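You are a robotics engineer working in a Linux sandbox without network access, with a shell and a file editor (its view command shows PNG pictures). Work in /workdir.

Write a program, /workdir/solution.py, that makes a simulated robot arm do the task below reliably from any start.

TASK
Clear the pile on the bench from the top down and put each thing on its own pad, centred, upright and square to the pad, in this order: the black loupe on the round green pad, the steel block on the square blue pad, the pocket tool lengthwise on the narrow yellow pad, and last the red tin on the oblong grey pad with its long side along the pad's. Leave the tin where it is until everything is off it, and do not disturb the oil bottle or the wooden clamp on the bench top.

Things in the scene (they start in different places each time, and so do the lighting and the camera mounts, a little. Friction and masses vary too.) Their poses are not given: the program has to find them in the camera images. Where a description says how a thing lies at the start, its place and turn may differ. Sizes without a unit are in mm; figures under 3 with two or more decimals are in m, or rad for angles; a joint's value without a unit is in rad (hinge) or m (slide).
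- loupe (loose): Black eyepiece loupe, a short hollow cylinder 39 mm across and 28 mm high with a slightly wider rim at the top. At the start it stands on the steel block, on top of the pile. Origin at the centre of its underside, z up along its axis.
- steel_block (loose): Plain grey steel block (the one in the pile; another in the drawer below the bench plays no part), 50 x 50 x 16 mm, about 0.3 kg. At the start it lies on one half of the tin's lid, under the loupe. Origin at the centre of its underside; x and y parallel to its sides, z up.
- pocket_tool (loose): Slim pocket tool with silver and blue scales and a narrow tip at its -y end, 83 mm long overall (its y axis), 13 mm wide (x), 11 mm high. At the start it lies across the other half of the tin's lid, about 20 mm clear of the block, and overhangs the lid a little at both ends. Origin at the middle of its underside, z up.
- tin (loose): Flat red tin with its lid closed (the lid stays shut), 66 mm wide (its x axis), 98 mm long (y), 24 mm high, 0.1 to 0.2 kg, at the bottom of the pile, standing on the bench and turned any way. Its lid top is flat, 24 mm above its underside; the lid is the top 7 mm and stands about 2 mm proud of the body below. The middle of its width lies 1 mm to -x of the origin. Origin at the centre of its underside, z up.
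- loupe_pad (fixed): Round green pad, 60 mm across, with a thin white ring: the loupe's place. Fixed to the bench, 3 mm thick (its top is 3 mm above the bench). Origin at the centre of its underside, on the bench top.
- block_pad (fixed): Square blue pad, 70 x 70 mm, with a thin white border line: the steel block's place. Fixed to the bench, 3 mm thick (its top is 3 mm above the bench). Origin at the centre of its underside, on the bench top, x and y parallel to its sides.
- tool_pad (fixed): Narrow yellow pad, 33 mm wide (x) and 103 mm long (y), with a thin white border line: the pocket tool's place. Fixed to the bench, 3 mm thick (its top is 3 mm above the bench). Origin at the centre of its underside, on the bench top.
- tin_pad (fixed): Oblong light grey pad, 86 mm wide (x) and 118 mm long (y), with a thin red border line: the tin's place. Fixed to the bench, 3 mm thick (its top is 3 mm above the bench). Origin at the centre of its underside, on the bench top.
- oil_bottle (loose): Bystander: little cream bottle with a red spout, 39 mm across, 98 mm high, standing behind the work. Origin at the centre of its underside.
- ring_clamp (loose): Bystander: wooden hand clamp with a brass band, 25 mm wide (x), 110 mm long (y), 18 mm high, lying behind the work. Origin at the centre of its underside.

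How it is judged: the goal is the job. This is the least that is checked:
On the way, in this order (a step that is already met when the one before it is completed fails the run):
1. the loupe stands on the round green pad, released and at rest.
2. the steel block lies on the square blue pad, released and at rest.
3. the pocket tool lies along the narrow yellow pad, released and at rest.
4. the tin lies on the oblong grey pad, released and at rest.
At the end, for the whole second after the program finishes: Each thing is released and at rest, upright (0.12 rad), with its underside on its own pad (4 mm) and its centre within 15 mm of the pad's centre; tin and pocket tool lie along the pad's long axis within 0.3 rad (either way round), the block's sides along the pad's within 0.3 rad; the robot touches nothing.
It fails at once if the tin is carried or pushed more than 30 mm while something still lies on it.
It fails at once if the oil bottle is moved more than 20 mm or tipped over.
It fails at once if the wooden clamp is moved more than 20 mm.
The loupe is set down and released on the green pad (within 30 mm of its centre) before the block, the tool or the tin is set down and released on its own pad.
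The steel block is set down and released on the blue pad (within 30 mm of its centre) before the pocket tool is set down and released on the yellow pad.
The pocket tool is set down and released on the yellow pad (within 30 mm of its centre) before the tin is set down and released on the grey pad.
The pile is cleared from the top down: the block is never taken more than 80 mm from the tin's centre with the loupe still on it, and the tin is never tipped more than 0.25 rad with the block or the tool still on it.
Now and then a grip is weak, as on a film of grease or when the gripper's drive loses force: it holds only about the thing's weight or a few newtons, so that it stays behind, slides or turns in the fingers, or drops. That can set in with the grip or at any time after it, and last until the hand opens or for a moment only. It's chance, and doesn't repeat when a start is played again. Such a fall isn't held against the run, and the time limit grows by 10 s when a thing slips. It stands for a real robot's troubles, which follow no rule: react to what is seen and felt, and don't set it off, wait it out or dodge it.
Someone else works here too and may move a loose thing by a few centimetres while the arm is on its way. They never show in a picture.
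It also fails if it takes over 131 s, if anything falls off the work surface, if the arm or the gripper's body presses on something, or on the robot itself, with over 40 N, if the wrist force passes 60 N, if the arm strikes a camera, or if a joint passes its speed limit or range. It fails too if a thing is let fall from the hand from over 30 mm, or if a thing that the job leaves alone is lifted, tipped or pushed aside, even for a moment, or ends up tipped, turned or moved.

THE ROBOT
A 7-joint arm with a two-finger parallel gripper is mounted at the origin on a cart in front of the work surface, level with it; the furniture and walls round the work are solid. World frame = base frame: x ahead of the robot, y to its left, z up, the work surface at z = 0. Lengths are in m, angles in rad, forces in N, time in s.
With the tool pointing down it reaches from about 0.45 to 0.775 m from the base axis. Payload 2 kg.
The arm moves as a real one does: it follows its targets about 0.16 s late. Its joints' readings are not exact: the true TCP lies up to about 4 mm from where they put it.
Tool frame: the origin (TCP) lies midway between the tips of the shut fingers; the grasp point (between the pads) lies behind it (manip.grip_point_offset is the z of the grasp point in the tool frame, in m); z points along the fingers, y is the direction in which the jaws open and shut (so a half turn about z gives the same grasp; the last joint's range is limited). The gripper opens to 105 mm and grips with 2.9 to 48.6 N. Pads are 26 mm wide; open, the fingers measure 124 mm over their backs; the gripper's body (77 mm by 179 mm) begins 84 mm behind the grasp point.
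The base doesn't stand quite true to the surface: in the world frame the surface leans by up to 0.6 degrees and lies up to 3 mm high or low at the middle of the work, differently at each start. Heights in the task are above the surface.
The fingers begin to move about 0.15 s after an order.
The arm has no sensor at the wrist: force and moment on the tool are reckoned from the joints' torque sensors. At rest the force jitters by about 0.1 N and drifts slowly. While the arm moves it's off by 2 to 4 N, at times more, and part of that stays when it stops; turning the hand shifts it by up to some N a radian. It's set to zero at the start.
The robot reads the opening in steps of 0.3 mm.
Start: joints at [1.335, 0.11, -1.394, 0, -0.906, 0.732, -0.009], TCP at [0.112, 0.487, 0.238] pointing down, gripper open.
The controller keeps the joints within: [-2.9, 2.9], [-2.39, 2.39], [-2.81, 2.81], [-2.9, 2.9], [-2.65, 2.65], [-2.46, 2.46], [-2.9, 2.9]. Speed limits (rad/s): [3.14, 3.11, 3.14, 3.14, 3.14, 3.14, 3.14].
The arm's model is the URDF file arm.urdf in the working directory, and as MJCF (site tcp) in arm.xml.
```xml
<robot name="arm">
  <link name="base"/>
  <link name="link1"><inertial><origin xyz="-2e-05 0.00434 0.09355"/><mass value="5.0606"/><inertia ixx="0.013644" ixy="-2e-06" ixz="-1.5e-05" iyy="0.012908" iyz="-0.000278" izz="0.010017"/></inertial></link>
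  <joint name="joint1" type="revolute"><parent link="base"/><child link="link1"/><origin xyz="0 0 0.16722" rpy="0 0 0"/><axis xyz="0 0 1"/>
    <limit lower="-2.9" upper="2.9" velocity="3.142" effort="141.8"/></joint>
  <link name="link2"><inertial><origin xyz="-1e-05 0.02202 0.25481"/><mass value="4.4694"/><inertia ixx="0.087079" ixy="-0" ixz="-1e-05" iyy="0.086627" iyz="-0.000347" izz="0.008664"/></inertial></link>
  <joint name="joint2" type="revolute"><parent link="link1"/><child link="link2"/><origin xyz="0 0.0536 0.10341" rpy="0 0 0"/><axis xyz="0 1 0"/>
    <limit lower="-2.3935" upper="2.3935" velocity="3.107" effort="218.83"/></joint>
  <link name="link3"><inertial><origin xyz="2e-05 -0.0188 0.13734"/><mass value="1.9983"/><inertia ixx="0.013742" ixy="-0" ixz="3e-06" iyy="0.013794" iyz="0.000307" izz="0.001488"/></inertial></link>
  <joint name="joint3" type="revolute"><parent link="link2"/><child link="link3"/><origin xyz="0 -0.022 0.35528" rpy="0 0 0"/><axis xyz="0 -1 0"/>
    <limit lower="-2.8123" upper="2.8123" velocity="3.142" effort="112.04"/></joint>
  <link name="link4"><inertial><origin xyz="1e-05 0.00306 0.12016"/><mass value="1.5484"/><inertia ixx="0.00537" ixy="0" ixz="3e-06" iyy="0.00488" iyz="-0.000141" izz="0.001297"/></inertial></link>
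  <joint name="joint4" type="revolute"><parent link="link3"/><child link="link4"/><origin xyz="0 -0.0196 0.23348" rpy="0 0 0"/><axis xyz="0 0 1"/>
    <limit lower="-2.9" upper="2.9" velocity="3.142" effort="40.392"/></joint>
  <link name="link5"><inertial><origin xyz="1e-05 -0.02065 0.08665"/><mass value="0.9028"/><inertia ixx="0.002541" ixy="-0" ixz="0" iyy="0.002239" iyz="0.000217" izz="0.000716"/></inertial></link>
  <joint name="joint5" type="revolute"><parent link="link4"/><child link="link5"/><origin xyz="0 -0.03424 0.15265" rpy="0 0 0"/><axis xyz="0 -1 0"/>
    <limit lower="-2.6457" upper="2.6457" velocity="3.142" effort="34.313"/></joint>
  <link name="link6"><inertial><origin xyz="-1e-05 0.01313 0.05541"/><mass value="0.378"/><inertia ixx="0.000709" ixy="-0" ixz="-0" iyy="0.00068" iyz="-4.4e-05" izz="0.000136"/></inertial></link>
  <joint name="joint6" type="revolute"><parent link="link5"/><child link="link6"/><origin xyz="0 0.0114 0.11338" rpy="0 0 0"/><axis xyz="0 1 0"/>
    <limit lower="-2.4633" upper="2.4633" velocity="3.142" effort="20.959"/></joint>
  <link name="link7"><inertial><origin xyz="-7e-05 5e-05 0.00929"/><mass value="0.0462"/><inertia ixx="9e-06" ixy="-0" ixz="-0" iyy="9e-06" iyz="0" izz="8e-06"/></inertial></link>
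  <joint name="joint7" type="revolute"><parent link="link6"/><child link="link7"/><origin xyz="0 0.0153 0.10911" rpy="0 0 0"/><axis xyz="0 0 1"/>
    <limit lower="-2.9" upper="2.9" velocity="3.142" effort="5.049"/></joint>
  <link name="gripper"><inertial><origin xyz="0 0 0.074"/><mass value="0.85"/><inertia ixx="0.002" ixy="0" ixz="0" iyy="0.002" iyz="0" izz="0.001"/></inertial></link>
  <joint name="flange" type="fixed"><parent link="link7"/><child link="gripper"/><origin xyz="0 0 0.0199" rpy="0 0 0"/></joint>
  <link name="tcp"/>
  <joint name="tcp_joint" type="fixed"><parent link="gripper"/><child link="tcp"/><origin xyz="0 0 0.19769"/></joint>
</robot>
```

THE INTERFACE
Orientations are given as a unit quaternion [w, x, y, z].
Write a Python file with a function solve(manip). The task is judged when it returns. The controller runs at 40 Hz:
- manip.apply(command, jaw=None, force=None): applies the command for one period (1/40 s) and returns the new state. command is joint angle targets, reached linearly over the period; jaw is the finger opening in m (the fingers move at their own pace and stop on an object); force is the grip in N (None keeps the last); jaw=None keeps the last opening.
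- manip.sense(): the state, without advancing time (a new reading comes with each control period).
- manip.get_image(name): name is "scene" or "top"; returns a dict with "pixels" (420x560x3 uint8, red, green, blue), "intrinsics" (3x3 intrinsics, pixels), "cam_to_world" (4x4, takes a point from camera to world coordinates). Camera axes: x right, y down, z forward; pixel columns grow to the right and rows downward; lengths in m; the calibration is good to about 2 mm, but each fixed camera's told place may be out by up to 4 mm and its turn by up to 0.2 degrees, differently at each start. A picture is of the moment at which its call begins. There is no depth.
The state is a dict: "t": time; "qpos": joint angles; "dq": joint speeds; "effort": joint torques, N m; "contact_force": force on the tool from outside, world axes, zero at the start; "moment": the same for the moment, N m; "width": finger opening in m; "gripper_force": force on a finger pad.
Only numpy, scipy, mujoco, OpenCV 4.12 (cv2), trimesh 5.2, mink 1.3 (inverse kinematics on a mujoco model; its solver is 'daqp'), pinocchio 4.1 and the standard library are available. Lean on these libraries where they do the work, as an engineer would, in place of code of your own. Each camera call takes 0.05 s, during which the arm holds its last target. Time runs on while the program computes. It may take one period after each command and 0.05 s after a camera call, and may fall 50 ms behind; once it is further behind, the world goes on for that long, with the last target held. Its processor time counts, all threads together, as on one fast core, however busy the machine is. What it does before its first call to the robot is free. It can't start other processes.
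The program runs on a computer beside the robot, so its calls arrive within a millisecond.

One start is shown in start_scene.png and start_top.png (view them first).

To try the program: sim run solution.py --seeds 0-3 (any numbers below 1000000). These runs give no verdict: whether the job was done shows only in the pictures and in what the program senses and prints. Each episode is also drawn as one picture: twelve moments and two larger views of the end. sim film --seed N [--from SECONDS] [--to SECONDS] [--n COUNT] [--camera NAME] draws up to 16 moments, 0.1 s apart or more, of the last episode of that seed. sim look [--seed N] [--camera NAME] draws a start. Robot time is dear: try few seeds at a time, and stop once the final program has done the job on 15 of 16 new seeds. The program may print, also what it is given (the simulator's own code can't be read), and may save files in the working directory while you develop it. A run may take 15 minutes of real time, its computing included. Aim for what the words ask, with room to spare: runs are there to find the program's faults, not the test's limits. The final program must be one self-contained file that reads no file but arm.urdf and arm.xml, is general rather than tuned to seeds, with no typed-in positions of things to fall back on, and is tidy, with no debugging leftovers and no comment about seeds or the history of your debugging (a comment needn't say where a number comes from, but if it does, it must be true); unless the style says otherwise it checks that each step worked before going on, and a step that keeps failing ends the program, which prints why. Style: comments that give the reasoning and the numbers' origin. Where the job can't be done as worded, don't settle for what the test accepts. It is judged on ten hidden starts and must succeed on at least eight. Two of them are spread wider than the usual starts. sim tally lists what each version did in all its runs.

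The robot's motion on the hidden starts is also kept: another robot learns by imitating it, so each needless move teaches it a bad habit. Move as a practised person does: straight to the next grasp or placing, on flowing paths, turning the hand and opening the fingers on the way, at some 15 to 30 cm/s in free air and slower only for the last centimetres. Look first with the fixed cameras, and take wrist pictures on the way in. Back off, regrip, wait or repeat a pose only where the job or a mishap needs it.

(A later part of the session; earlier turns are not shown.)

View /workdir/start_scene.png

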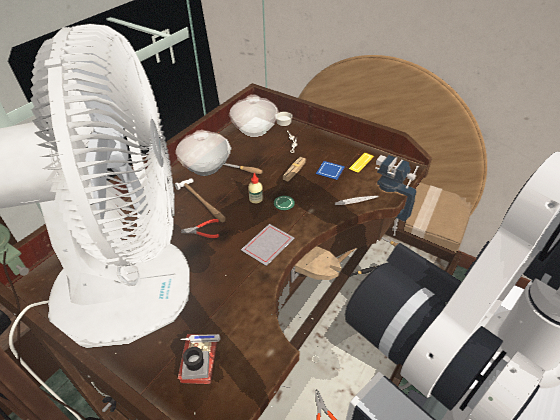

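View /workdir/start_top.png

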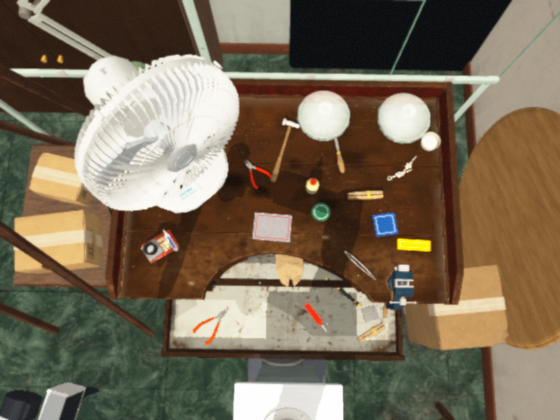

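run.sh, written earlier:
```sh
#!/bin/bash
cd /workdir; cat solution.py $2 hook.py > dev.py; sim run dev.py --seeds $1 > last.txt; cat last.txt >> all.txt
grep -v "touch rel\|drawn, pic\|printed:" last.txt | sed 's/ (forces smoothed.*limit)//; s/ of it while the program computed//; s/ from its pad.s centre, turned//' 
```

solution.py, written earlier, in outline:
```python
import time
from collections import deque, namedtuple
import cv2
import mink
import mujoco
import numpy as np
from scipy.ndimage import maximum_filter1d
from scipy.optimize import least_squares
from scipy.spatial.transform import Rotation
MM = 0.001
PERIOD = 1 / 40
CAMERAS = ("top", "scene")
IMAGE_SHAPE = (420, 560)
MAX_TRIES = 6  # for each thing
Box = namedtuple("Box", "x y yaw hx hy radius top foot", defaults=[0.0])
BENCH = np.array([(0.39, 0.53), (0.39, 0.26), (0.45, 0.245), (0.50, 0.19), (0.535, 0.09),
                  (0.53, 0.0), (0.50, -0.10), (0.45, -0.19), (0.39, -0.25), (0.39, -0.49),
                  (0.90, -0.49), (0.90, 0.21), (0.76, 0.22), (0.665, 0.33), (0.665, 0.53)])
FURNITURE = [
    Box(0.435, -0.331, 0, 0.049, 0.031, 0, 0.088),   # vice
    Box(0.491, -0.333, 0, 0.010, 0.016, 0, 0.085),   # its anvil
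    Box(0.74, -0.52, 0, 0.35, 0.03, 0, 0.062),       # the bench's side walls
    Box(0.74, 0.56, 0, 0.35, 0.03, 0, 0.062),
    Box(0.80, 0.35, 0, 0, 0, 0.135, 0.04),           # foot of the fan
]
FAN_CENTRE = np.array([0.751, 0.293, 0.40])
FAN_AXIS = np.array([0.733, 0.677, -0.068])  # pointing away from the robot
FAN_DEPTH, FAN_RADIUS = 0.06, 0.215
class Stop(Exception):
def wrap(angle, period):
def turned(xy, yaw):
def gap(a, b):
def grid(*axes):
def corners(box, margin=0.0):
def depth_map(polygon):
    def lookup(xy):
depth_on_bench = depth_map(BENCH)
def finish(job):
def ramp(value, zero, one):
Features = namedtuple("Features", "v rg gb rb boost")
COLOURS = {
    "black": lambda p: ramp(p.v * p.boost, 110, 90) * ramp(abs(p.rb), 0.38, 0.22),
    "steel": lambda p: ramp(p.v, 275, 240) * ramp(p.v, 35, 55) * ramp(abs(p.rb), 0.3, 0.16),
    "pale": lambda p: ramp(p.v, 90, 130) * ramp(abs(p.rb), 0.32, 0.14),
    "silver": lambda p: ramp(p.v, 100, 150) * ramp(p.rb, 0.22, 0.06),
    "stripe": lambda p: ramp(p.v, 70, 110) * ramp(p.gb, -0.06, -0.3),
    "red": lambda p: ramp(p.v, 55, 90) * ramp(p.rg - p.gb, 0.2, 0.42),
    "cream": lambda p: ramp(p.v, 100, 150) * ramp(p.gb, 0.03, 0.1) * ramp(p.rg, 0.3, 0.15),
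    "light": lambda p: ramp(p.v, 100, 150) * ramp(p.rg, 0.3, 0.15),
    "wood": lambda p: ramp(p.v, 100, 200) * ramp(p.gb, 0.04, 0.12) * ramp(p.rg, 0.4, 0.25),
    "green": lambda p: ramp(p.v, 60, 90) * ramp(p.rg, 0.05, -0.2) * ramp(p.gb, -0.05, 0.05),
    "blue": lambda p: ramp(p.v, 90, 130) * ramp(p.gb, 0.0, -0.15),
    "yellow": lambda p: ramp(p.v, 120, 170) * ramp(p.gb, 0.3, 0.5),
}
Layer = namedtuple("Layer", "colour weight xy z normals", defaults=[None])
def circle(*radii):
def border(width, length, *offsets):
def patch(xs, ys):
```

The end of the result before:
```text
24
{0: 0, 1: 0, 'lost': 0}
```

```bash
cd /workdir && sim run solution.py --seeds 100-103 | tee -a final.txt
```

```text
seed 100: ran (29.52 s, 0.42 s of it while the program computed)
  peaks (forces smoothed over 0.04 s; joint_speed as a share of its limit): {'wrist_N': 15.94, 'joint_speed': 0.46}
  printed:
    loupe: 5.5 mm from its pad's centre, turned 0.00 rad
    steel block: 5.1 mm from its pad's centre, turned 0.01 rad
    pocket tool: 1.2 mm from its pad's centre, turned 0.00 rad
    tin: 3.5 mm from its pad's centre, turned 0.01 rad
seed 101: ran (26.08 s, 0.31 s of it while the program computed)
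  peaks (forces smoothed over 0.04 s; joint_speed as a share of its limit): {'wrist_N': 14.11, 'joint_speed': 0.61}
  printed:
    loupe: 2.6 mm from its pad's centre, turned 0.00 rad
    steel block: 3.7 mm from its pad's centre, turned 0.02 rad
    pocket tool: 4.6 mm from its pad's centre, turned 0.03 rad
    tin: 1.6 mm from its pad's centre, turned 0.00 rad
seed 102: stopped at 21.84 s: the arm or the gripper's body pressed on something with over 40 N (arm wrist1 on desk_fan_c26) (21.84 s, 0.25 s of it while the program computed)
  peaks (forces smoothed over 0.04 s; joint_speed as a share of its limit): {'wrist_N': 13.37, 'joint_speed': 0.31}
seed 103: ran (28.8 s, 0.4 s of it while the program computed)
  peaks (forces smoothed over 0.04 s; joint_speed as a share of its limit): {'wrist_N': 16.72, 'joint_speed': 0.44}
  printed:
    loupe: 1.2 mm from its pad's centre, turned 0.00 rad
    steel block: 2.2 mm from its pad's centre, turned 0.01 rad
    pocket tool: 2.3 mm from its pad's centre, turned 0.02 rad
    tin: 2.7 mm from its pad's centre, turned 0.01 rad
seed 100 drawn, picture: /workdir/pics/film_81_100.png
seed 101 drawn, picture: /workdir/pics/film_81_101.png
seed 102 drawn, picture: /workdir/pics/film_81_102.png
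seed 103 drawn, picture: /workdir/pics/film_81_103.png
4 run
```

View /workdir/pics/film_81_102.png

```bash
cd /workdir && ls; cat hook.py; cat tr.py; cat pr.py | tail -70; ls logs | head -50; cat arm.xml | head -80
```

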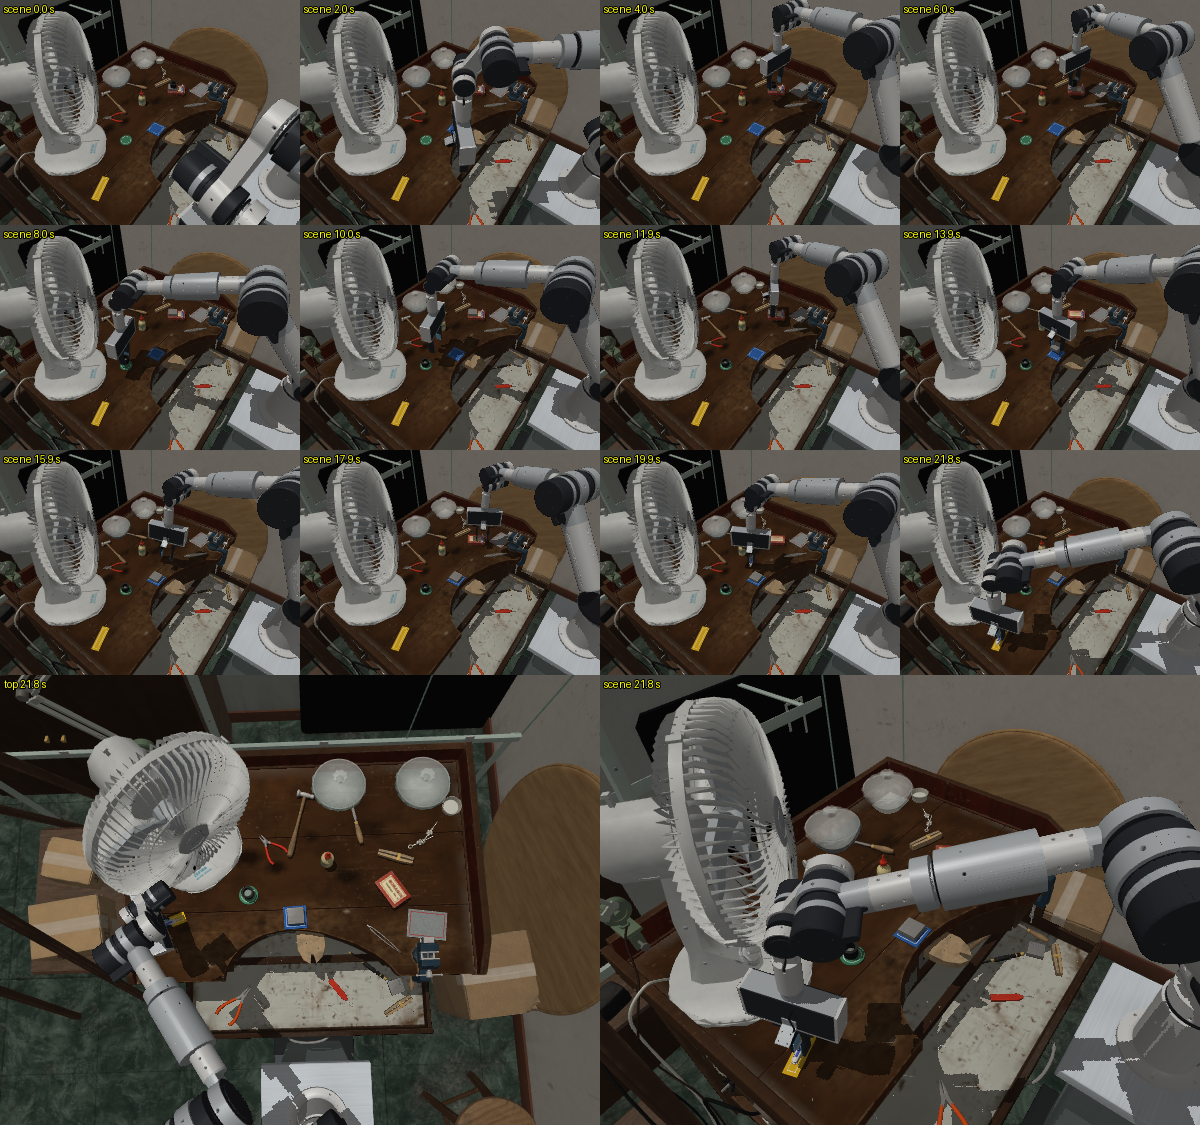

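```text
a.png
a1.py
all.txt
arm.urdf
arm.xml
b.png
cap
capture.py
dev.py
e1.pkl
ed.py
exp1.py
f.py
f2.py
final.txt
hook.py
inj1.py
inj2.py
last.txt
ld.py
logs
m0.png
m12.png
map.txt
o.txt
ov.py
p1.py
p2.py
pics
pl.py
pr.py
pr.txt
probe.py
run.sh
solution.py
solution_pre_tidy.bak
st.py
start_scene.png
start_top.png
sw.py
sw2.py
t1.py
t2.py
t3.py
t4.py
t5.py
t6.py
tidy.py
tr.py
v.png
v.py
vw.py
z.png
z.py
z2.png

# ---- development logging
import pickle, os
def solve(manip, _solve=solve):
    L={'tick':[],'views':[],'ev':[]};J=[]
    def T(): return J[0].arm.state['t']
    def f(a): return np.array2string(np.asarray(a)*1e3,precision=0,suppress_small=True,floatmode='fixed')
    def wrapm(cls,name,pre=None,post=None):
        o=getattr(cls,name)
        def w(s,*a,**k):
            if pre: pre(s,*a)
            r=o(s,*a,**k)
            if post: post(s,r,*a)
            return r
        setattr(cls,name,w)
    wrapm(Job,'__init__',post=lambda s,r,*a:J.append(s))
    wrapm(Arm,'tick',post=lambda s,r:L['tick'].append((s.state,s.pose(),s.lead.copy(),s.jaw)))
    def snap(s): return [(t.pose.copy(),t.level,t.lost) for t in s.loads]
    wrapm(Job,'take_view',post=lambda s,v,n:L['views'].append((T(),n,v.pixels,v.projection,v.free,snap(s))))
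    def first(s,r):
        L['pads']=[l.pad.pose for l in s.loads];L['by']=[b.pose for b in s.bystanders];L['init']=snap(s)
        print('pile',f(s.loads[3].pose),'plane',f(s.arm.plane.value))
    wrapm(Job,'first_look',post=first)
    wrapm(Job,'grip',post=lambda s,r,l,p:print('%.1f grip %s %s w=%.1f F=%.1f pick %s open %.0f'%(T(),l.name,r,s.arm.state['width']*1e3,s.arm.state['gripper_force'],f(p.pick),p.opening*1e3)))
    wrapm(Job,'carry',post=lambda s,r,l,p:print('%.1f   put %s nudge %s b %s'%(T(),f(s.arm.lead),f(p.spot-l.pad.pose[:2]),f(s.offset.value))))
    wrapm(Arm,'learn_height',post=lambda s,r,row,e:print('     touch %s err %.1f'%('abs' if row[0] else 'rel',e*1e3)))
    wrapm(Job,'recover',pre=lambda s:print('%.1f RECOVER'%T(),[t.name for t in s.loads if t.lost]),post=lambda s,r:print('%.1f found'%T(),[(f(t.pose),round(t.level*1e3)) for t in s.loads]))
    ot=Job.track
    def track(s,view,target=None):
        b=snap(s);t=T();h=s.arm.pose()
        yield from ot(s,view,target)
        for l,(p,lv,lost) in zip(s.loads,b):
            d=l.pose-p
            if np.hypot(*d[:2])>0.004 or abs(d[2])>.1 or l.lost!=lost: print('%.2f-%.2f %s sees %s change %s lost=%s hand %s'%(t,T(),view.name,l.name,f(d),l.lost,f(h[:3]-np.r_[p[:2],0])))
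    Job.track=track
    if 'inject' in globals(): inject(manip,J)
    try: _solve(manip)
    finally:
        import hashlib
        L['end']={c:manip.get_image(c) for c in CAMERAS};L['fin']=snap(J[0]);L['proj']={n:c.projection for n,c in J[0].cameras.items()}
        h=hashlib.md5(L['end']['top']['cam_to_world'].tobytes()).hexdigest()[:6]
        print('log',h,'t=%.1f'%T(),'views',len(L['views']));pickle.dump(L,open(f'logs/{h}.pkl','wb'))
from ld import *
import sys
L=pickle.load(open(f'logs/{M.get(int(sys.argv[1])) if sys.argv[1].isdigit() and len(sys.argv[1])<5 else sys.argv[1]}.pkl','rb'));a,b=map(float,sys.argv[2:4]);k=int(sys.argv[4]) if len(sys.argv)>4 else 1
np.set_printoptions(precision=1,suppress=True,linewidth=200)
for s,p,l,j in [x for x in L['tick'] if a<=x[0]['t']<=b][::k]: print('%.3f'%s['t'],p[:3]*1e3,'%.2f'%p[3],'lead',l[:3]*1e3,s['contact_force'],'w %.1f F %.1f jaw %.0f'%(s['width']*1e3,s['gripper_force'],j*1e3))
        load.pose = np.r_[here[:2] + self.hand_offset(here) + in_hand,
                          load.pose[2] + here[3] - picked[3]]
        load.level = pad.top
        load.offset_rows = offset_rows(here) - turning @ offset_rows(picked)
        self.open_to(held_width + 2 * RELEASE)
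        return True

    def give_up(self, load):
        """After a slip: come to rest, and if the fingers still pinch the load, put it down."""
        arm = self.arm
        load.pose, load.lost = np.r_[arm.pose()[:2], load.pose[2]], True
        arm.follow([])
        for _ in range(16):
            self.tick()
        if arm.state["gripper_force"] > 2:
            arm.follow(descent(np.inf, arm.lead, [(5 * MM, CAREFUL)]))
            while arm.moving() and arm.push()[2] < 5.5:
                self.tick()
            arm.halt()
            load.pose[:2] = arm.lead[:2]
            self.open_to(load.width + 2 * RELEASE)

    def withdraw(self):
        """Lift the hand clear, checking on the way whatever has not been seen on its pad."""
        unchecked = [load for load in self.loads if not load.checked]
        self.watcher = self.watch(None)
        self.go_to(self.viewpoint([load.box() for load in unchecked or self.loads], 1))
        for _ in range(40):
            if all(load.checked or load.lost for load in self.loads) and not self.in_doubt:
                break
            self.tick()
        self.stop_watching()
        for load in self.loads:
            load.lost |= not load.checked

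    def run(self):
        self.first_look()
        while True:
            if any(load.lost for load in self.loads):
                self.recover()
            load = self.next_load()
            if load is None:
                if all(load.checked for load in self.loads):
                    return
                self.withdraw()
                continue
            load.count_try()
            plan = self.reach(load)
            self.stop_watching()
            while plan and self.grip(load, plan) and not self.carry(load, plan):
                load.count_try()



def solve(manip):
    a=Arm(manip);a.jaw=0.02;f=open('pr.txt','w')
    def go(p,v=0.2):
        a.follow([(np.array(p,float),v)])
        while a.moving(): a.tick()
    go([0.45,0.42,0.1,1.57])
    for y,z,x0,x1 in[(.45,.02,.505,.62),(.45,.11,.495,.62),(.40,.11,.515,.62),(.40,.02,.535,.62),(.35,.02,.555,.64),(.35,.11,.535,.64),(.29,.11,.575,.68),(.22,.11,.625,.73),(.15,.11,.69,.77)]:
        go([min(a.lead[0],x0)-.005,y,z,1.57]);go([x0,y,z,1.57],.08)
        for _ in range(10): a.tick()
        a.follow([(np.array([x1,y,z,1.57]),0.008)]);M=deque([a.state['effort']]*8,maxlen=8);hit=False
        for _ in range(24): a.tick();M.append(a.state['effort'])
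        while a.moving():
            a.tick();M.append(a.state['effort']);f.write(f"{a.state['t']:.2f} {(a.pose()*1e3).round(1)} {a.state['effort'].round(1)}\n");f.flush()
            if np.linalg.norm(a.push())>6 or np.abs(M[-1]-M[0]).max()>2.5: hit=True;break
        print(hit,(a.pose()*1e3).round(0),a.push().round(1),(M[-1]-M[0]).round(2),flush=True)
        a.halt();a.jump_to(a.lead-(.008,0,0,0));go(a.lead-(.02,0,0,0),.1)
0f50d5.pkl
171d20.pkl
187d79.pkl
18f60d.pkl
20497c.pkl
27920d.pkl
2cc151.pkl
2fc144.pkl
3d072b.pkl
45aeb3.pkl
48e896.pkl
494648.pkl
5771a9.pkl
581757.pkl
793032.pkl
7b8d3e.pkl
83c46d.pkl
8a1a50.pkl
935757.pkl
9e11dc.pkl
9ebdc5.pkl
b04c03.pkl
b36cde.pkl
c754cf.pkl
cdb3b6.pkl
d71b91.pkl
daf70e.pkl
e715f9.pkl
eee157.pkl
fb6aa7.pkl
fdf684.pkl
fe5876.pkl
<mujoco model="arm">
  <compiler angle="radian" eulerseq="XYZ"/>
  <worldbody>
    <body name="link1" pos="0 0 0.16722" euler="0 0 0">
      <joint name="joint1" axis="0 0 1" range="-2.9 2.9" armature="4.06"/>
      <inertial pos="-2e-05 0.00434 0.09355" mass="5.0606" fullinertia="0.013644 0.012908 0.010017 -2e-06 -1.5e-05 -0.000278"/>
      <body name="link2" pos="0 0.0536 0.10341" euler="0 0 0">
        <joint name="joint2" axis="0 1 0" range="-2.3935 2.3935" armature="6.89"/>
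        <inertial pos="-1e-05 0.02202 0.25481" mass="4.4694" fullinertia="0.087079 0.086627 0.008664 -0 -1e-05 -0.000347"/>
        <body name="link3" pos="0 -0.022 0.35528" euler="0 0 0">
          <joint name="joint3" axis="0 -1 0" range="-2.8123 2.8123" armature="2.38"/>
          <inertial pos="2e-05 -0.0188 0.13734" mass="1.9983" fullinertia="0.013742 0.013794 0.001488 -0 3e-06 0.000307"/>
          <body name="link4" pos="0 -0.0196 0.23348" euler="0 0 0">
            <joint name="joint4" axis="0 0 1" range="-2.9 2.9" armature="0.351"/>
            <inertial pos="1e-05 0.00306 0.12016" mass="1.5484" fullinertia="0.00537 0.00488 0.001297 0 3e-06 -0.000141"/>
            <body name="link5" pos="0 -0.03424 0.15265" euler="0 0 0">
              <joint name="joint5" axis="0 -1 0" range="-2.6457 2.6457" armature="0.252"/>
              <inertial pos="1e-05 -0.02065 0.08665" mass="0.9028" fullinertia="0.002541 0.002239 0.000716 -0 0 0.000217"/>
              <body name="link6" pos="0 0.0114 0.11338" euler="0 0 0">
                <joint name="joint6" axis="0 1 0" range="-2.4633 2.4633" armature="0.122"/>
                <inertial pos="-1e-05 0.01313 0.05541" mass="0.378" fullinertia="0.000709 0.00068 0.000136 -0 -0 -4.4e-05"/>
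                <body name="link7" pos="0 0.0153 0.10911" euler="0 0 0">
                  <joint name="joint7" axis="0 0 1" range="-2.9 2.9" armature="0.00959"/>
                  <inertial pos="-7e-05 5e-05 0.00929" mass="0.0462" fullinertia="9e-06 9e-06 8e-06 -0 -0 0"/>
                  <body name="gripper" pos="0 0 0.0199" euler="0 0 0">
                    <inertial pos="0 0 0.074" mass="0.85" diaginertia="0.002 0.002 0.001"/>
                    <site name="tcp" pos="0 0 0.19769"/>
                  </body>
                </body>
              </body>
            </body>
          </body>
        </body>
      </body>
    </body>
  </worldbody>
</mujoco>
```

```bash
cd /workdir && cat > inj3.py <<'EOF'

def inject(manip,J):
    f=open('trace.txt','w');o=Arm.tick
    def t(s):
        o(s);f.write(' '.join('%.5f'%v for v in np.r_[s.state['t'],s.pose(),s.state['qpos'],s.state['effort'],s.leans[-1],s.lead])+'\n');f.flush()
    Arm.tick=t
    fl=Job.first_look
    def g(s):
        fl(s);print('pads',[(l.pad.pose*1e3).round() for l in s.loads],flush=True)
    Job.first_look=g
EOF
./run.sh 102 inj3.py; tail -45 trace.txt | python -c "
import sys,numpy as np
np.set_printoptions(precision=2,suppress=True,linewidth=220)
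import solution as S
for l in sys.stdin:
    v=np.array(l.split(),float);print(v[0],(v[1:4]*1e3).round(),v[4].round(2),v[12:19],v[19].round(3),(S.fan_gaps(v[1:3],v[3],v[4])*1e3).round()[-3:])
"; grep -n -B2 -A12 "True \[" all.txt | head -60; cat f2.py; cat f.py
```

```bash
cd /workdir && sim film --seed 102 --from 21.2 --to 21.84 --n 4 --camera top; sim look --seed 102 --camera top; sim --help; python - <<'EOF'
import numpy as np,re
prev=None
L=open('pr.txt').read().splitlines()
t=[float(l.split()[0]) for l in L]
for i in range(len(L)):
    if i==len(L)-1 or t[i+1]-t[i]>0.1: print(L[i])
EOF
```

```text
seed 102: stopped at 21.93 s: the arm or the gripper's body pressed on something with over 40 N (arm wrist1 on desk_fan_c26) (21.93 s, 0.34 s)
  peaks: {'wrist_N': 13.39, 'joint_speed': 0.31}
    pile [ 650. -250. 2109.] plane [-1. -1.  6.]
    pads [array([651., 190.,   0.]), array([578.,  48.,  39.]), array([573., 433., 349.]), array([ 544., -348., 3001.])]
    5.6 grip loupe True w=37.6 F=15.0 pick [ 662. -236.   49. 1309.] open 71
    9.1   put [ 652.  190.   12. 1833.] nudge [0. 0.] b [0. 0. 0. 0.]
    12.3 grip steel block True w=49.8 F=30.0 pick [ 669. -238.   32. 2177.] open 82
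    15.0   put [ 576.   49.   11. 3181.] nudge [0. 0.] b [ 1. -1.  5. -2.]
    15.64-15.77 scene sees steel block change [ 5. -3. 10.] lost=False hand [  3. -24.  38.]
         touch abs err -0.7
    18.5 grip pocket tool True w=12.4 F=20.0 pick [ 620. -259.   26. 3687.] open 45
1 run
20.8167 [544. 199.  36.] 3.55 [ 10.66 -22.24  12.66  -2.26   1.85  -1.09   0.32] 0.0 [163. 140. 117.]
20.8417 [542. 205.  35.] 3.55 [ 10.85 -15.92  13.29  -2.2    2.39  -1.18   0.29] 0.0 [159. 137. 115.]
20.8667 [540. 211.  35.] 3.55 [ 10.5  -11.55  13.08  -2.24   2.53  -1.04   0.3 ] 0.0 [155. 134. 114.]
20.8917 [537. 217.  35.] 3.55 [10.83 -9.48 16.77 -2.15  2.75 -1.06  0.25] 0.0 [152. 131. 112.]
20.9167 [535. 223.  34.] 3.55 [10.76 -9.29 21.41 -2.1   2.58 -1.03  0.31] 0.0 [148. 128. 110.]
20.9417 [532. 230.  33.] 3.54 [10.78 -9.61 25.88 -2.07  2.65 -0.84  0.27] 0.0 [145. 126. 109.]
20.9667 [530. 236.  31.] 3.54 [ 10.81 -11.18  28.71  -2.02   3.17  -0.59   0.25] 0.0 [141. 124. 107.]
20.9917 [528. 242.  30.] 3.54 [ 10.57 -12.1   29.33  -2.04   3.15   0.16   0.3 ] 0.0 [138. 121. 106.]
21.0167 [526. 248.  29.] 3.54 [ 10.57 -12.49  29.26  -1.97   3.02   0.99   0.26] 0.0 [133. 117. 104.]
21.0417 [525. 255.  29.] 3.54 [ 10.33 -12.96  29.02  -2.04   2.79   1.54   0.35] 0.0 [129. 114. 101.]
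21.0667 [524. 262.  29.] 3.54 [  9.5  -13.09  29.01  -2.3    2.85   1.34   0.26] 0.0 [124. 110.  98.]
21.0917 [523. 268.  29.] 3.53 [  9.47 -12.81  28.61  -2.24   2.63   1.46   0.34] 0.0 [119. 106.  96.]
21.1167 [522. 275.  29.] 3.53 [  9.01 -11.85  28.23  -2.27   2.69   1.35   0.35] 0.0 [114. 102.  93.]
21.1417 [521. 282.  29.] 3.53 [  8.44 -11.07  27.79  -2.36   2.49   1.44   0.39] 0.0 [110.  98.  90.]
21.1667 [521. 288.  29.] 3.53 [  7.96 -10.4   27.79  -2.35   2.54   1.45   0.33] 0.0 [105.  94.  87.]
21.1917 [521. 295.  29.] 3.53 [ 8.51 -9.76 27.62 -2.18  2.48  1.49  0.31] 0.0 [99. 90. 84.]
21.2167 [521. 302.  29.] 3.52 [ 8.07 -9.8  28.29 -2.26  2.8   1.33  0.31] 0.0 [94. 86. 82.]
21.2417 [521. 308.  29.] 3.52 [  8.3  -10.59  29.16  -2.15   2.91   1.3    0.29] 0.0 [89. 82. 78.]
21.2667 [521. 315.  29.] 3.52 [  7.78 -10.96  29.45  -2.27   2.96   1.32   0.28] 0.006 [84. 77. 75.]
21.2917 [522. 322.  29.] 3.52 [  7.81 -11.32  29.05  -2.18   2.59   1.54   0.32] 0.019 [78. 73. 72.]
21.3167 [522. 328.  29.] 3.52 [  7.54 -11.6   29.03  -2.17   2.57   1.55   0.36] 0.031 [73. 69. 69.]
21.3417 [523. 335.  29.] 3.52 [  7.55 -12.79  29.63  -2.09   3.05   1.27   0.24] 0.042 [67. 64. 66.]
21.3667 [524. 342.  29.] 3.51 [  7.28 -14.56  29.17  -2.08   2.85   1.4    0.25] 0.054 [62. 60. 63.]
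21.3917 [526. 348.  29.] 3.51 [  6.57 -16.47  28.34  -2.13   2.97   1.34   0.26] 0.065 [56. 55. 60.]
21.4167 [527. 355.  29.] 3.51 [  6.29 -19.17  27.3   -1.97   3.15   1.13   0.29] 0.075 [51. 51. 57.]
21.4417 [529. 361.  29.] 3.51 [  6.16 -22.47  25.76  -1.77   3.16   1.06   0.24] 0.086 [45. 46. 54.]
21.4667 [531. 367.  29.] 3.51 [  5.33 -26.06  23.86  -1.79   3.12   1.06   0.21] 0.09 [40. 42. 51.]
21.4917 [533. 373.  29.] 3.51 [  4.89 -29.36  21.82  -1.57   3.06   0.99   0.25] 0.09 [35. 37. 48.]
21.5167 [535. 378.  28.] 3.51 [  4.7  -32.27  19.81  -1.16   2.85   1.02   0.29] 0.09 [29. 33. 46.]
21.5417 [537. 383.  28.] 3.5 [  5.28 -34.91  18.86  -0.56   2.73   1.07   0.25] 0.09 [25. 29. 43.]
21.5667 [539. 388.  28.] 3.5 [  5.29 -36.08  18.41  -0.15   2.6    1.17   0.29] 0.09 [20. 26. 41.]
21.5917 [541. 393.  28.] 3.5 [  5.43 -34.61  18.22   0.37   2.66   0.4    0.25] 0.09 [16. 22. 40.]
21.6167 [543. 397.  28.] 3.5 [  6.68 -32.31  19.05   1.31   2.71  -0.61   0.2 ] 0.09 [12. 20. 39.]
21.6417 [544. 400.  28.] 3.5 [  6.61 -29.68  20.62   2.01   2.73  -1.46   0.29] 0.09 [ 9. 17. 38.]
21.6667 [546. 403.  27.] 3.5 [  6.43 -26.21  22.7    2.38   2.98  -1.41   0.29] 0.09 [ 5. 15. 37.]
21.6917 [548. 407.  27.] 3.5 [  7.   -23.61  25.09   2.17   3.    -1.2    0.25] 0.09 [ 2. 12. 37.]
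21.7167 [549. 410.  27.] 3.5 [  7.07 -21.08  27.05   1.93   3.09  -1.12   0.29] 0.09 [-1. 10. 37.]
21.7417 [551. 414.  27.] 3.5 [  7.23 -19.06  28.06   1.81   2.92  -1.02   0.27] 0.09 [-5.  7. 37.]
21.7667 [552. 417.  27.] 3.49 [  7.2  -18.18  28.91   1.66   3.17  -1.16   0.24] 0.09 [-8.  5. 38.]
21.7917 [554. 420.  26.] 3.49 [  7.45 -17.56  28.27   1.82   3.08  -1.07   0.27] 0.09 [-11.   3.  39.]
21.8167 [556. 422.  26.] 3.49 [  7.5  -18.24  27.37   1.79   3.02  -0.53   0.29] 0.09 [-15.   1.  40.]
21.8417 [557. 425.  26.] 3.49 [  7.39 -20.31  26.53   1.84   3.01   0.02   0.27] 0.09 [-19.  -1.  41.]
21.8667 [559. 428.  26.] 3.49 [  7.05 -22.7   25.59   1.73   3.3    0.54   0.24] 0.09 [-23.  -4.  43.]
21.8917 [561. 431.  25.] 3.49 [  7.4  -24.48  23.74   1.82   3.15   1.2    0.22] 0.09 [-28.  -6.  44.]
21.9167 [563. 433.  25.] 3.49 [  7.62 -26.92  22.54   1.97   2.96   1.4    0.29] 0.09 [-32.  -8.  46.]
from ld import *
from scipy.optimize import least_squares
d=load(0)
sil={'top':[(182,400),(195,450),(230,495),(280,522),(330,527),(385,515),(565,362),(590,310),(601,260),(595,205)],
     'scene':[(230,48),(285,95),(330,180),(370,275),(395,360),(408,450),(408,540),(395,595),(360,635),(300,650)]}
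def dist(p,x):
    c=x[:3];n=np.array([np.cos(x[3])*np.cos(x[4]),np.sin(x[3])*np.cos(x[4]),np.sin(x[4])]);v=p-c;a=v@n;r=np.sqrt(np.maximum((v*v).sum(-1)-a*a,0))
    k0=np.hypot(a/x[5],r/x[6]);k1=np.hypot(a/x[5]**2,r/x[6]**2);return k0*(k0-1)/k1
rays=[]
for c in sil:
    im=d[c][0];T=im['cam_to_world']
    for u in sil[c]:
        r=T[:3,:3]@np.linalg.solve(im['intrinsics'],[u[0]/2.5,u[1]/2.5,1]);rays.append(T[:3,3]+np.linspace(.4,1.4,500)[:,None]*r/np.linalg.norm(r))
def hand(x,y,z,yaw,end,rad,th):
    az=np.arctan2(y,x);e=np.array([np.cos(az),np.sin(az),0]);t=np.array([np.sin(az),-np.cos(az),0]);p=np.array([x,y,z])
    w=[p+(0,0,.327)+t*s+e*rad for s in np.linspace(-.03,end,6)]
    j=np.array([np.cos(yaw),np.sin(yaw),0]);k=np.array([-j[1],j[0],0])
    return np.array(w),np.array([p+(0,0,.178)+j*a+k*b for a in(-.09,0,.09) for b in(-th,th)])
C=[(.523,.45,.02,0),(.525,.45,.11,0),(.559,.4,.11,0),(.556,.4,.02,0),(.593,.35,.02,0),(.603,.29,.11,1),(.640,.219,.11,1),(.706,.15,.11,1)]
def res(x):
    return np.r_[[dist(r,x).min() for r in rays],dist(np.array([.708,.251,.405]),x),[3*dist(hand(a,b,c,1.571,x[7],.03,.022)[k],x).min() for a,b,c,k in C],(x[7]-.11)*.3]*1e3
s=least_squares(res,[.77,.31,.39,.61,0,.09,.2,.11]);np.set_printoptions(precision=3,suppress=True,linewidth=150);print(s.x,s.fun.round(0))
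for p in[(.551,.398,.04,.194),(.556,.396,.04,3.443),(.556,.396,.12,3.443),(.689,.168,.05,1.246),(.689,.168,.05,0),(.609,.219,.086,.6),(.62,.25,.058,.6),(.592,.267,.05,2.09)]: print(p,[round(dist(h,s.x).min()*1e3) for h in hand(*p,s.x[7],.03,.022)])
from ld import *
d=load(0)
def tri(a,b):
    A=np.zeros((3,3));B=np.zeros(3)
    for c,u in(('top',a),('scene',b)):
        im=d[c][0];T=im['cam_to_world'];r=T[:3,:3]@np.linalg.solve(im['intrinsics'],[u[0]/2.5,u[1]/2.5,1]);r/=np.linalg.norm(r)
        P=np.eye(3)-np.outer(r,r);A+=P;B+=P@T[:3,3]
    return np.linalg.solve(A,B)
print('hub',tri((457,388),(365,337)))
print('logo',tri((467,478),(390,708)))
print('wall corner',tri((1143,187),(622,190)))
print('wall',tri((1175,660),(1010,315)),tri((1160,750),(1070,378)))
print('bottle',tri((800,403),(592,395)))
# carve
g=np.mgrid[0.4:1.05:0.005,0:0.65:0.005,0:0.65:0.005].reshape(3,-1).T
ok=np.ones(len(g),bool)
poly={'top':[(180,380),(200,310),(235,260),(200,190),(235,135),(290,125),(350,160),(400,130),(480,122),(550,145),(595,210),(600,280),(565,365),(573,420),(540,480),(490,520),(440,530),(390,512),(330,528),(270,520),(210,470)],
'scene':[(30,150),(80,60),(140,32),(230,45),(300,110),(370,270),(405,400),(410,520),(400,590),(450,630),(450,720),(410,790),(300,840),(180,852),(100,780),(100,700),(110,630),(70,500),(0,480),(0,290)]}
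for c in poly:
    m=np.zeros((1050,1400),'u1');cv2.fillPoly(m,[np.array(poly[c])],1)
    im=d[c][0];T=im['cam_to_world'];u=((g-T[:3,3])@T[:3,:3])@im['intrinsics'].T;u=(u[:,:2]/u[:,2:]*2.5).astype(int)
    ok&=m[u[:,1].clip(0,1049),u[:,0].clip(0,1399)]>0
G=g[ok]
print('      ',np.round(np.arange(0.1,0.56,0.04),2))
for z in np.arange(0.0,0.6,0.04):
    print('%.2f'%z,['%.3f'%min(G[(abs(G[:,2]-z)<.003)&(abs(G[:,1]-y)<.003),0],default=9) for y in np.arange(0.1,0.56,0.04)])
a=np.median([rect(load(s)['top'][0],0,(0.3,0.95),(-0.56,0.6),0.0007) for s in range(24)],0).astype('u1')
for x in np.arange(0.35,0.95,0.05):
    k=int((0.95-x)/.0007);cv2.line(a,(0,k),(1700,k),(90,90,0));cv2.putText(a,'%.2f'%x,(8,k),0,0.45,(255,255,0))
for y in np.arange(-0.55,0.6,0.05):
    k=int((0.6-y)/.0007);cv2.line(a,(k,0),(k,1700),(0,90,90));cv2.putText(a,'%.2f'%y,(k,920),0,0.45,(0,255,255))
save('v.png',a)
```

```text
picture: /workdir/pics/part_1_102.png
picture: /workdir/pics/look_2.png
usage: sim [-h] {run,look,film,tally} ...

positional arguments:
  {run,look,film,tally}

options:
  -h, --help            show this help message and exit
7.10 [ 522.6  450.    19.8 1570.7] [-11.5 -22.4  24.8  -1.5   2.2   2.2  -0.2]
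13.47 [ 525.   450.1  110.  1570.7] [-13.  -20.3  24.1  -3.5   1.9   2.5  -0.1]
21.43 [ 559.3  399.9  110.  1570.5] [-13.  -19.4  25.7   0.6   2.6   1.9  -0.1]
26.75 [ 556.3  400.    19.9 1570.2] [-12.2 -21.7  25.   -4.2   2.1   2.1  -0.1]
33.95 [ 592.5  350.2   19.9 1570.2] [-11.7 -22.8  25.8  -2.1   2.7   1.8  -0.1]
44.27 [ 593.6  349.8  109.2 1575.2] [-14.7 -20.7  28.2  -3.5   3.8   0.9   0.5]
50.20 [ 602.6  289.8  109.5 1573. ] [-11.7 -21.7  25.   -0.3   3.    1.1   0.4]
55.02 [ 640.1  219.3  109.8 1571.8] [-10.8 -22.   25.   -3.    3.3   0.9   0.4]
60.42 [ 706.4  149.6  109.7 1571.3] [ -9.9 -24.6  24.7  -1.9   4.    1.    0.3]
```

```bash
cd /workdir && cat ld.py; time sim look --seed 200 --camera top; python -c "
import cv2;print(cv2.imread('pics/look_3.png').shape)"; python - <<'EOF'
import pickle,glob,numpy as np
np.set_printoptions(precision=3,suppress=True,linewidth=200)
P=np.unique(np.round([np.array(pickle.load(open(f,'rb'))['pads']) for f in glob.glob('/workdir/logs/*.pkl')],3),axis=0)
for k in range(4): print(k,P[:,k].min(0),P[:,k].max(0))
print(P[:,2])
EOF
```

View /workdir/pics/part_1_102.png

```text
import pickle,re,numpy as np,cv2
M={0:'e715f9',1:'494648'}
for l in open('/workdir/map.txt'):
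    M[int(re.search(r'seed (\d+)',l)[1])]=l.split()[-2]
def load(s): return pickle.load(open(f'/workdir/cap/{M[s]}.pkl','rb'))
def rect(im,z=0,x=(0.35,0.95),y=(-0.55,0.6),r=0.001):
    X,Y=np.meshgrid(np.arange(x[1],x[0],-r),np.arange(y[1],y[0],-r),indexing='ij')
    P=np.stack([X,Y,X*0+z],-1);T=im['cam_to_world'];c=(P-T[:3,3])@T[:3,:3];u=c@im['intrinsics'].T;u=(u[...,:2]/u[...,2:]).astype('f4')
    return cv2.remap(im['pixels'],u[...,0],u[...,1],cv2.INTER_CUBIC)
def save(n,a): cv2.imwrite(n,a[...,::-1])
picture: /workdir/pics/look_3.png
(420, 560, 3)
0 [ 0.483 -0.418  0.   ] [0.693 0.408 0.   ]
1 [ 0.462 -0.416 -0.227] [0.704 0.431 1.602]
2 [ 0.443 -0.349 -0.159] [0.707 0.418 3.225]
3 [ 0.466 -0.37  -0.169] [0.687 0.419 3.156]
[[ 0.654  0.101  2.91 ]
 [ 0.527 -0.324  0.101]
 [ 0.66   0.111  3.11 ]
 [ 0.571  0.108  3.175]
 [ 0.556 -0.03   0.002]
 [ 0.569 -0.349  0.294]
 [ 0.647  0.069  0.138]
 [ 0.621  0.136 -0.034]
 [ 0.595  0.141  0.221]
 [ 0.601 -0.207  0.207]
 [ 0.508  0.418  2.821]
 [ 0.443  0.414  0.187]
 [ 0.604 -0.149 -0.159]
 [ 0.647 -0.271  0.008]
 [ 0.671  0.121  2.82 ]
 [ 0.502  0.338  3.05 ]
 [ 0.662 -0.218  3.069]
 [ 0.589 -0.128  0.265]
 [ 0.656 -0.224  0.324]
 [ 0.576 -0.084  2.93 ]
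 [ 0.617  0.208  0.095]
 [ 0.643 -0.067  3.085]
 [ 0.525 -0.314  0.037]
 [ 0.602 -0.015  3.069]
 [ 0.552 -0.294  0.194]
 [ 0.507  0.364  2.81 ]
 [ 0.707 -0.034  2.857]
 [ 0.46   0.33   0.122]
 [ 0.545  0.039  0.204]
 [ 0.608 -0.015  3.225]
 [ 0.635 -0.225  0.191]
 [ 0.656 -0.14   0.238]]

real	0m3.345s
user	0m0.056s
sys	0m0.000s
```

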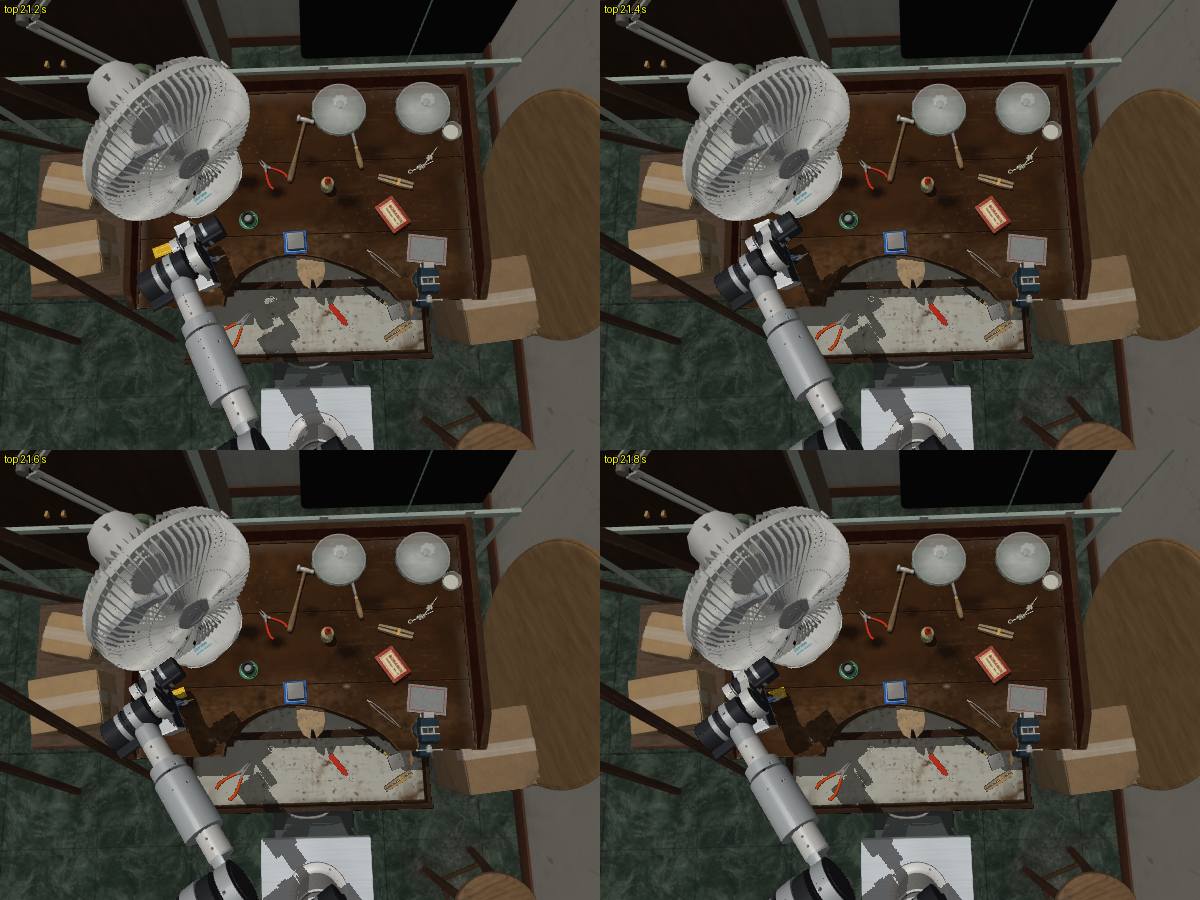

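```bash
cd /workdir && mkdir -p looks && for s in $(seq 1000 1159); do p=$(sim look --seed $s --camera top | awk '/picture/{print $2}'); mv $p looks/$s.png; done; cat > sv.py <<'EOF'
from ld import *
import solution as S,glob
ims=[load(s)['top'][0] for s in range(24)]
T=ims[0]['cam_to_world'];K=ims[0]['intrinsics'];ref=ims[0]['pixels']
orb=cv2.SIFT_create();kr,dr=orb.detectAndCompute(ref,None)
B=S.whole_bench();out=[]
for f in sorted(glob.glob('looks/*.png')):
    px=cv2.imread(f)[...,::-1].copy()
    m=np.zeros(px.shape[:2],'u1');m[60:290,110:470]=1
    k,d=orb.detectAndCompute(px,m);mm=cv2.BFMatcher(crossCheck=True).match(d,dr)
    H,_=cv2.estimateAffinePartial2D(np.float32([k[a.queryIdx].pt for a in mm]),np.float32([kr[a.trainIdx].pt for a in mm]),ransacReprojThreshold=1.5)
    px=cv2.warpAffine(px,H,(560,420))
    v=S.View(S.Camera('top',K@np.linalg.inv(T)[:3],np.ones(3)),[],px)
    L=S.make_loads();r=[]
    for t in [l.pad for l in L]+[L[3]]:
        m=S.finish(S.Matcher(t,[v]).search(B,0.));r.append(np.r_[m.pose,m.score])
    out.append(r)
np.save('survey.npy',out)
EOF
python sv.py; python - <<'EOF'
import numpy as np,solution as S
np.set_printoptions(precision=3,suppress=True,linewidth=200)
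O=np.load('survey.npy')
for k,n in enumerate('green blue yellow grey tin'.split()):
    o=O[:,k];r=np.hypot(o[:,0],o[:,1]);print(n,o.min(0),o.max(0),r.min(),r.max())
    g=S.fan_gaps(o[:,:2],np.full(len(o),.03),np.arctan2(o[:,1],o[:,0])+1.57)
    w=g[:,-3:].min(1);b=g[:,:-3].min(1)
    for i in np.argsort(np.minimum(w,b))[:9]: print('   ',1000+i,o[i],'wrist %.0f body %.0f'%(w[i]*1e3,b[i]*1e3))
EOF
```

```text
green [ 0.447 -0.422  0.     0.74 ] [0.716 0.43  0.    0.881] 0.5250149798157238 0.7220187366215447
    1112 [0.568 0.414 0.    0.795] wrist -20 body 21
    1010 [0.553 0.417 0.    0.845] wrist -8 body 28
    1016 [0.684 0.206 0.    0.812] wrist 6 body 11
    1132 [0.658 0.235 0.    0.838] wrist 8 body 21
    1090 [0.559 0.384 0.    0.843] wrist 8 body 35
    1109 [0.687 0.199 0.    0.777] wrist 9 body 13
    1136 [0.646 0.247 0.    0.821] wrist 10 body 25
    1079 [0.541 0.399 0.    0.819] wrist 12 body 39
    1061 [0.693 0.187 0.    0.77 ] wrist 13 body 13
blue [ 0.439 -0.414 -0.253  0.665] [0.715 0.436 1.66  0.875] 0.5287173310008145 0.7234098530606116
    1093 [0.543 0.436 0.045 0.716] wrist -12 body 32
    1158 [0.695 0.192 1.313 0.754] wrist 8 body 9
    1134 [0.648 0.238 1.37  0.804] wrist 14 body 26
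    1128 [0.54  0.384 1.411 0.762] wrist 21 body 45
    1092 [0.548 0.375 0.26  0.816] wrist 22 body 45
    1101 [0.573 0.33  0.262 0.765] wrist 28 body 42
    1046 [0.516 0.398 0.26  0.816] wrist 31 body 54
    1148 [0.586 0.291 0.162 0.75 ] wrist 34 body 40
    1103 [0.584 0.287 0.22  0.727] wrist 37 body 42
yellow [ 0.429 -0.401 -0.206  0.507] [0.715 0.431 3.227 0.806] 0.5323096162080001 0.7185121460384645
    1018 [ 0.582  0.405 -0.102  0.696] wrist -26 body 14
    1042 [0.577 0.405 0.235 0.68 ] wrist -21 body 17
    1031 [0.66  0.242 0.327 0.591] wrist 2 body 17
    1028 [0.588 0.348 0.033 0.682] wrist 7 body 36
    1007 [0.524 0.428 0.225 0.725] wrist 8 body 41
    1022 [0.521 0.431 0.129 0.733] wrist 9 body 42
    1036 [ 0.694  0.173 -0.12   0.622] wrist 21 body 18
    1097 [0.57  0.353 3.161 0.539] wrist 18 body 43
    1130 [0.667 0.204 3.003 0.804] wrist 20 body 23
grey [ 0.464 -0.376 -0.221  0.647] [0.721 0.426 3.2   0.851] 0.5471883405563163 0.7224772892374227
    1159 [0.578 0.406 0.108 0.724] wrist -23 body 17
    1003 [0.543 0.416 0.117 0.692] wrist -0 body 33
    1077 [0.548 0.41  0.139 0.761] wrist 0 body 32
    1040 [0.547 0.403 0.118 0.778] wrist 5 body 34
    1142 [0.52  0.416 0.039 0.786] wrist 17 body 45
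    1036 [0.511 0.419 2.812 0.793] wrist 22 body 50
    1070 [0.519 0.407 0.096 0.663] wrist 23 body 49
    1001 [0.579 0.33  0.249 0.759] wrist 23 body 39
    1078 [ 0.61   0.259 -0.081  0.751] wrist 31 body 38
tin [ 0.451 -0.397 -0.201  0.359] [0.705 0.44  3.162 0.6  ] 0.5469695524368355 0.7113433474742517
    1044 [ 0.527  0.391 -0.125  0.501] wrist 27 body 50
    1037 [0.67  0.175 1.768 0.359] wrist 37 body 32
    1057 [0.523 0.38  1.566 0.491] wrist 36 body 58
    1029 [0.628 0.217 2.259 0.475] wrist 41 body 45
    1120 [0.47  0.44  0.902 0.396] wrist 42 body 68
    1134 [0.504 0.391 1.016 0.442] wrist 43 body 64
    1090 [0.595 0.253 0.258 0.517] wrist 47 body 49
    1005 [0.656 0.162 0.805 0.542] wrist 56 body 47
    1040 [0.59  0.258 2.597 0.501] wrist 48 body 50
```

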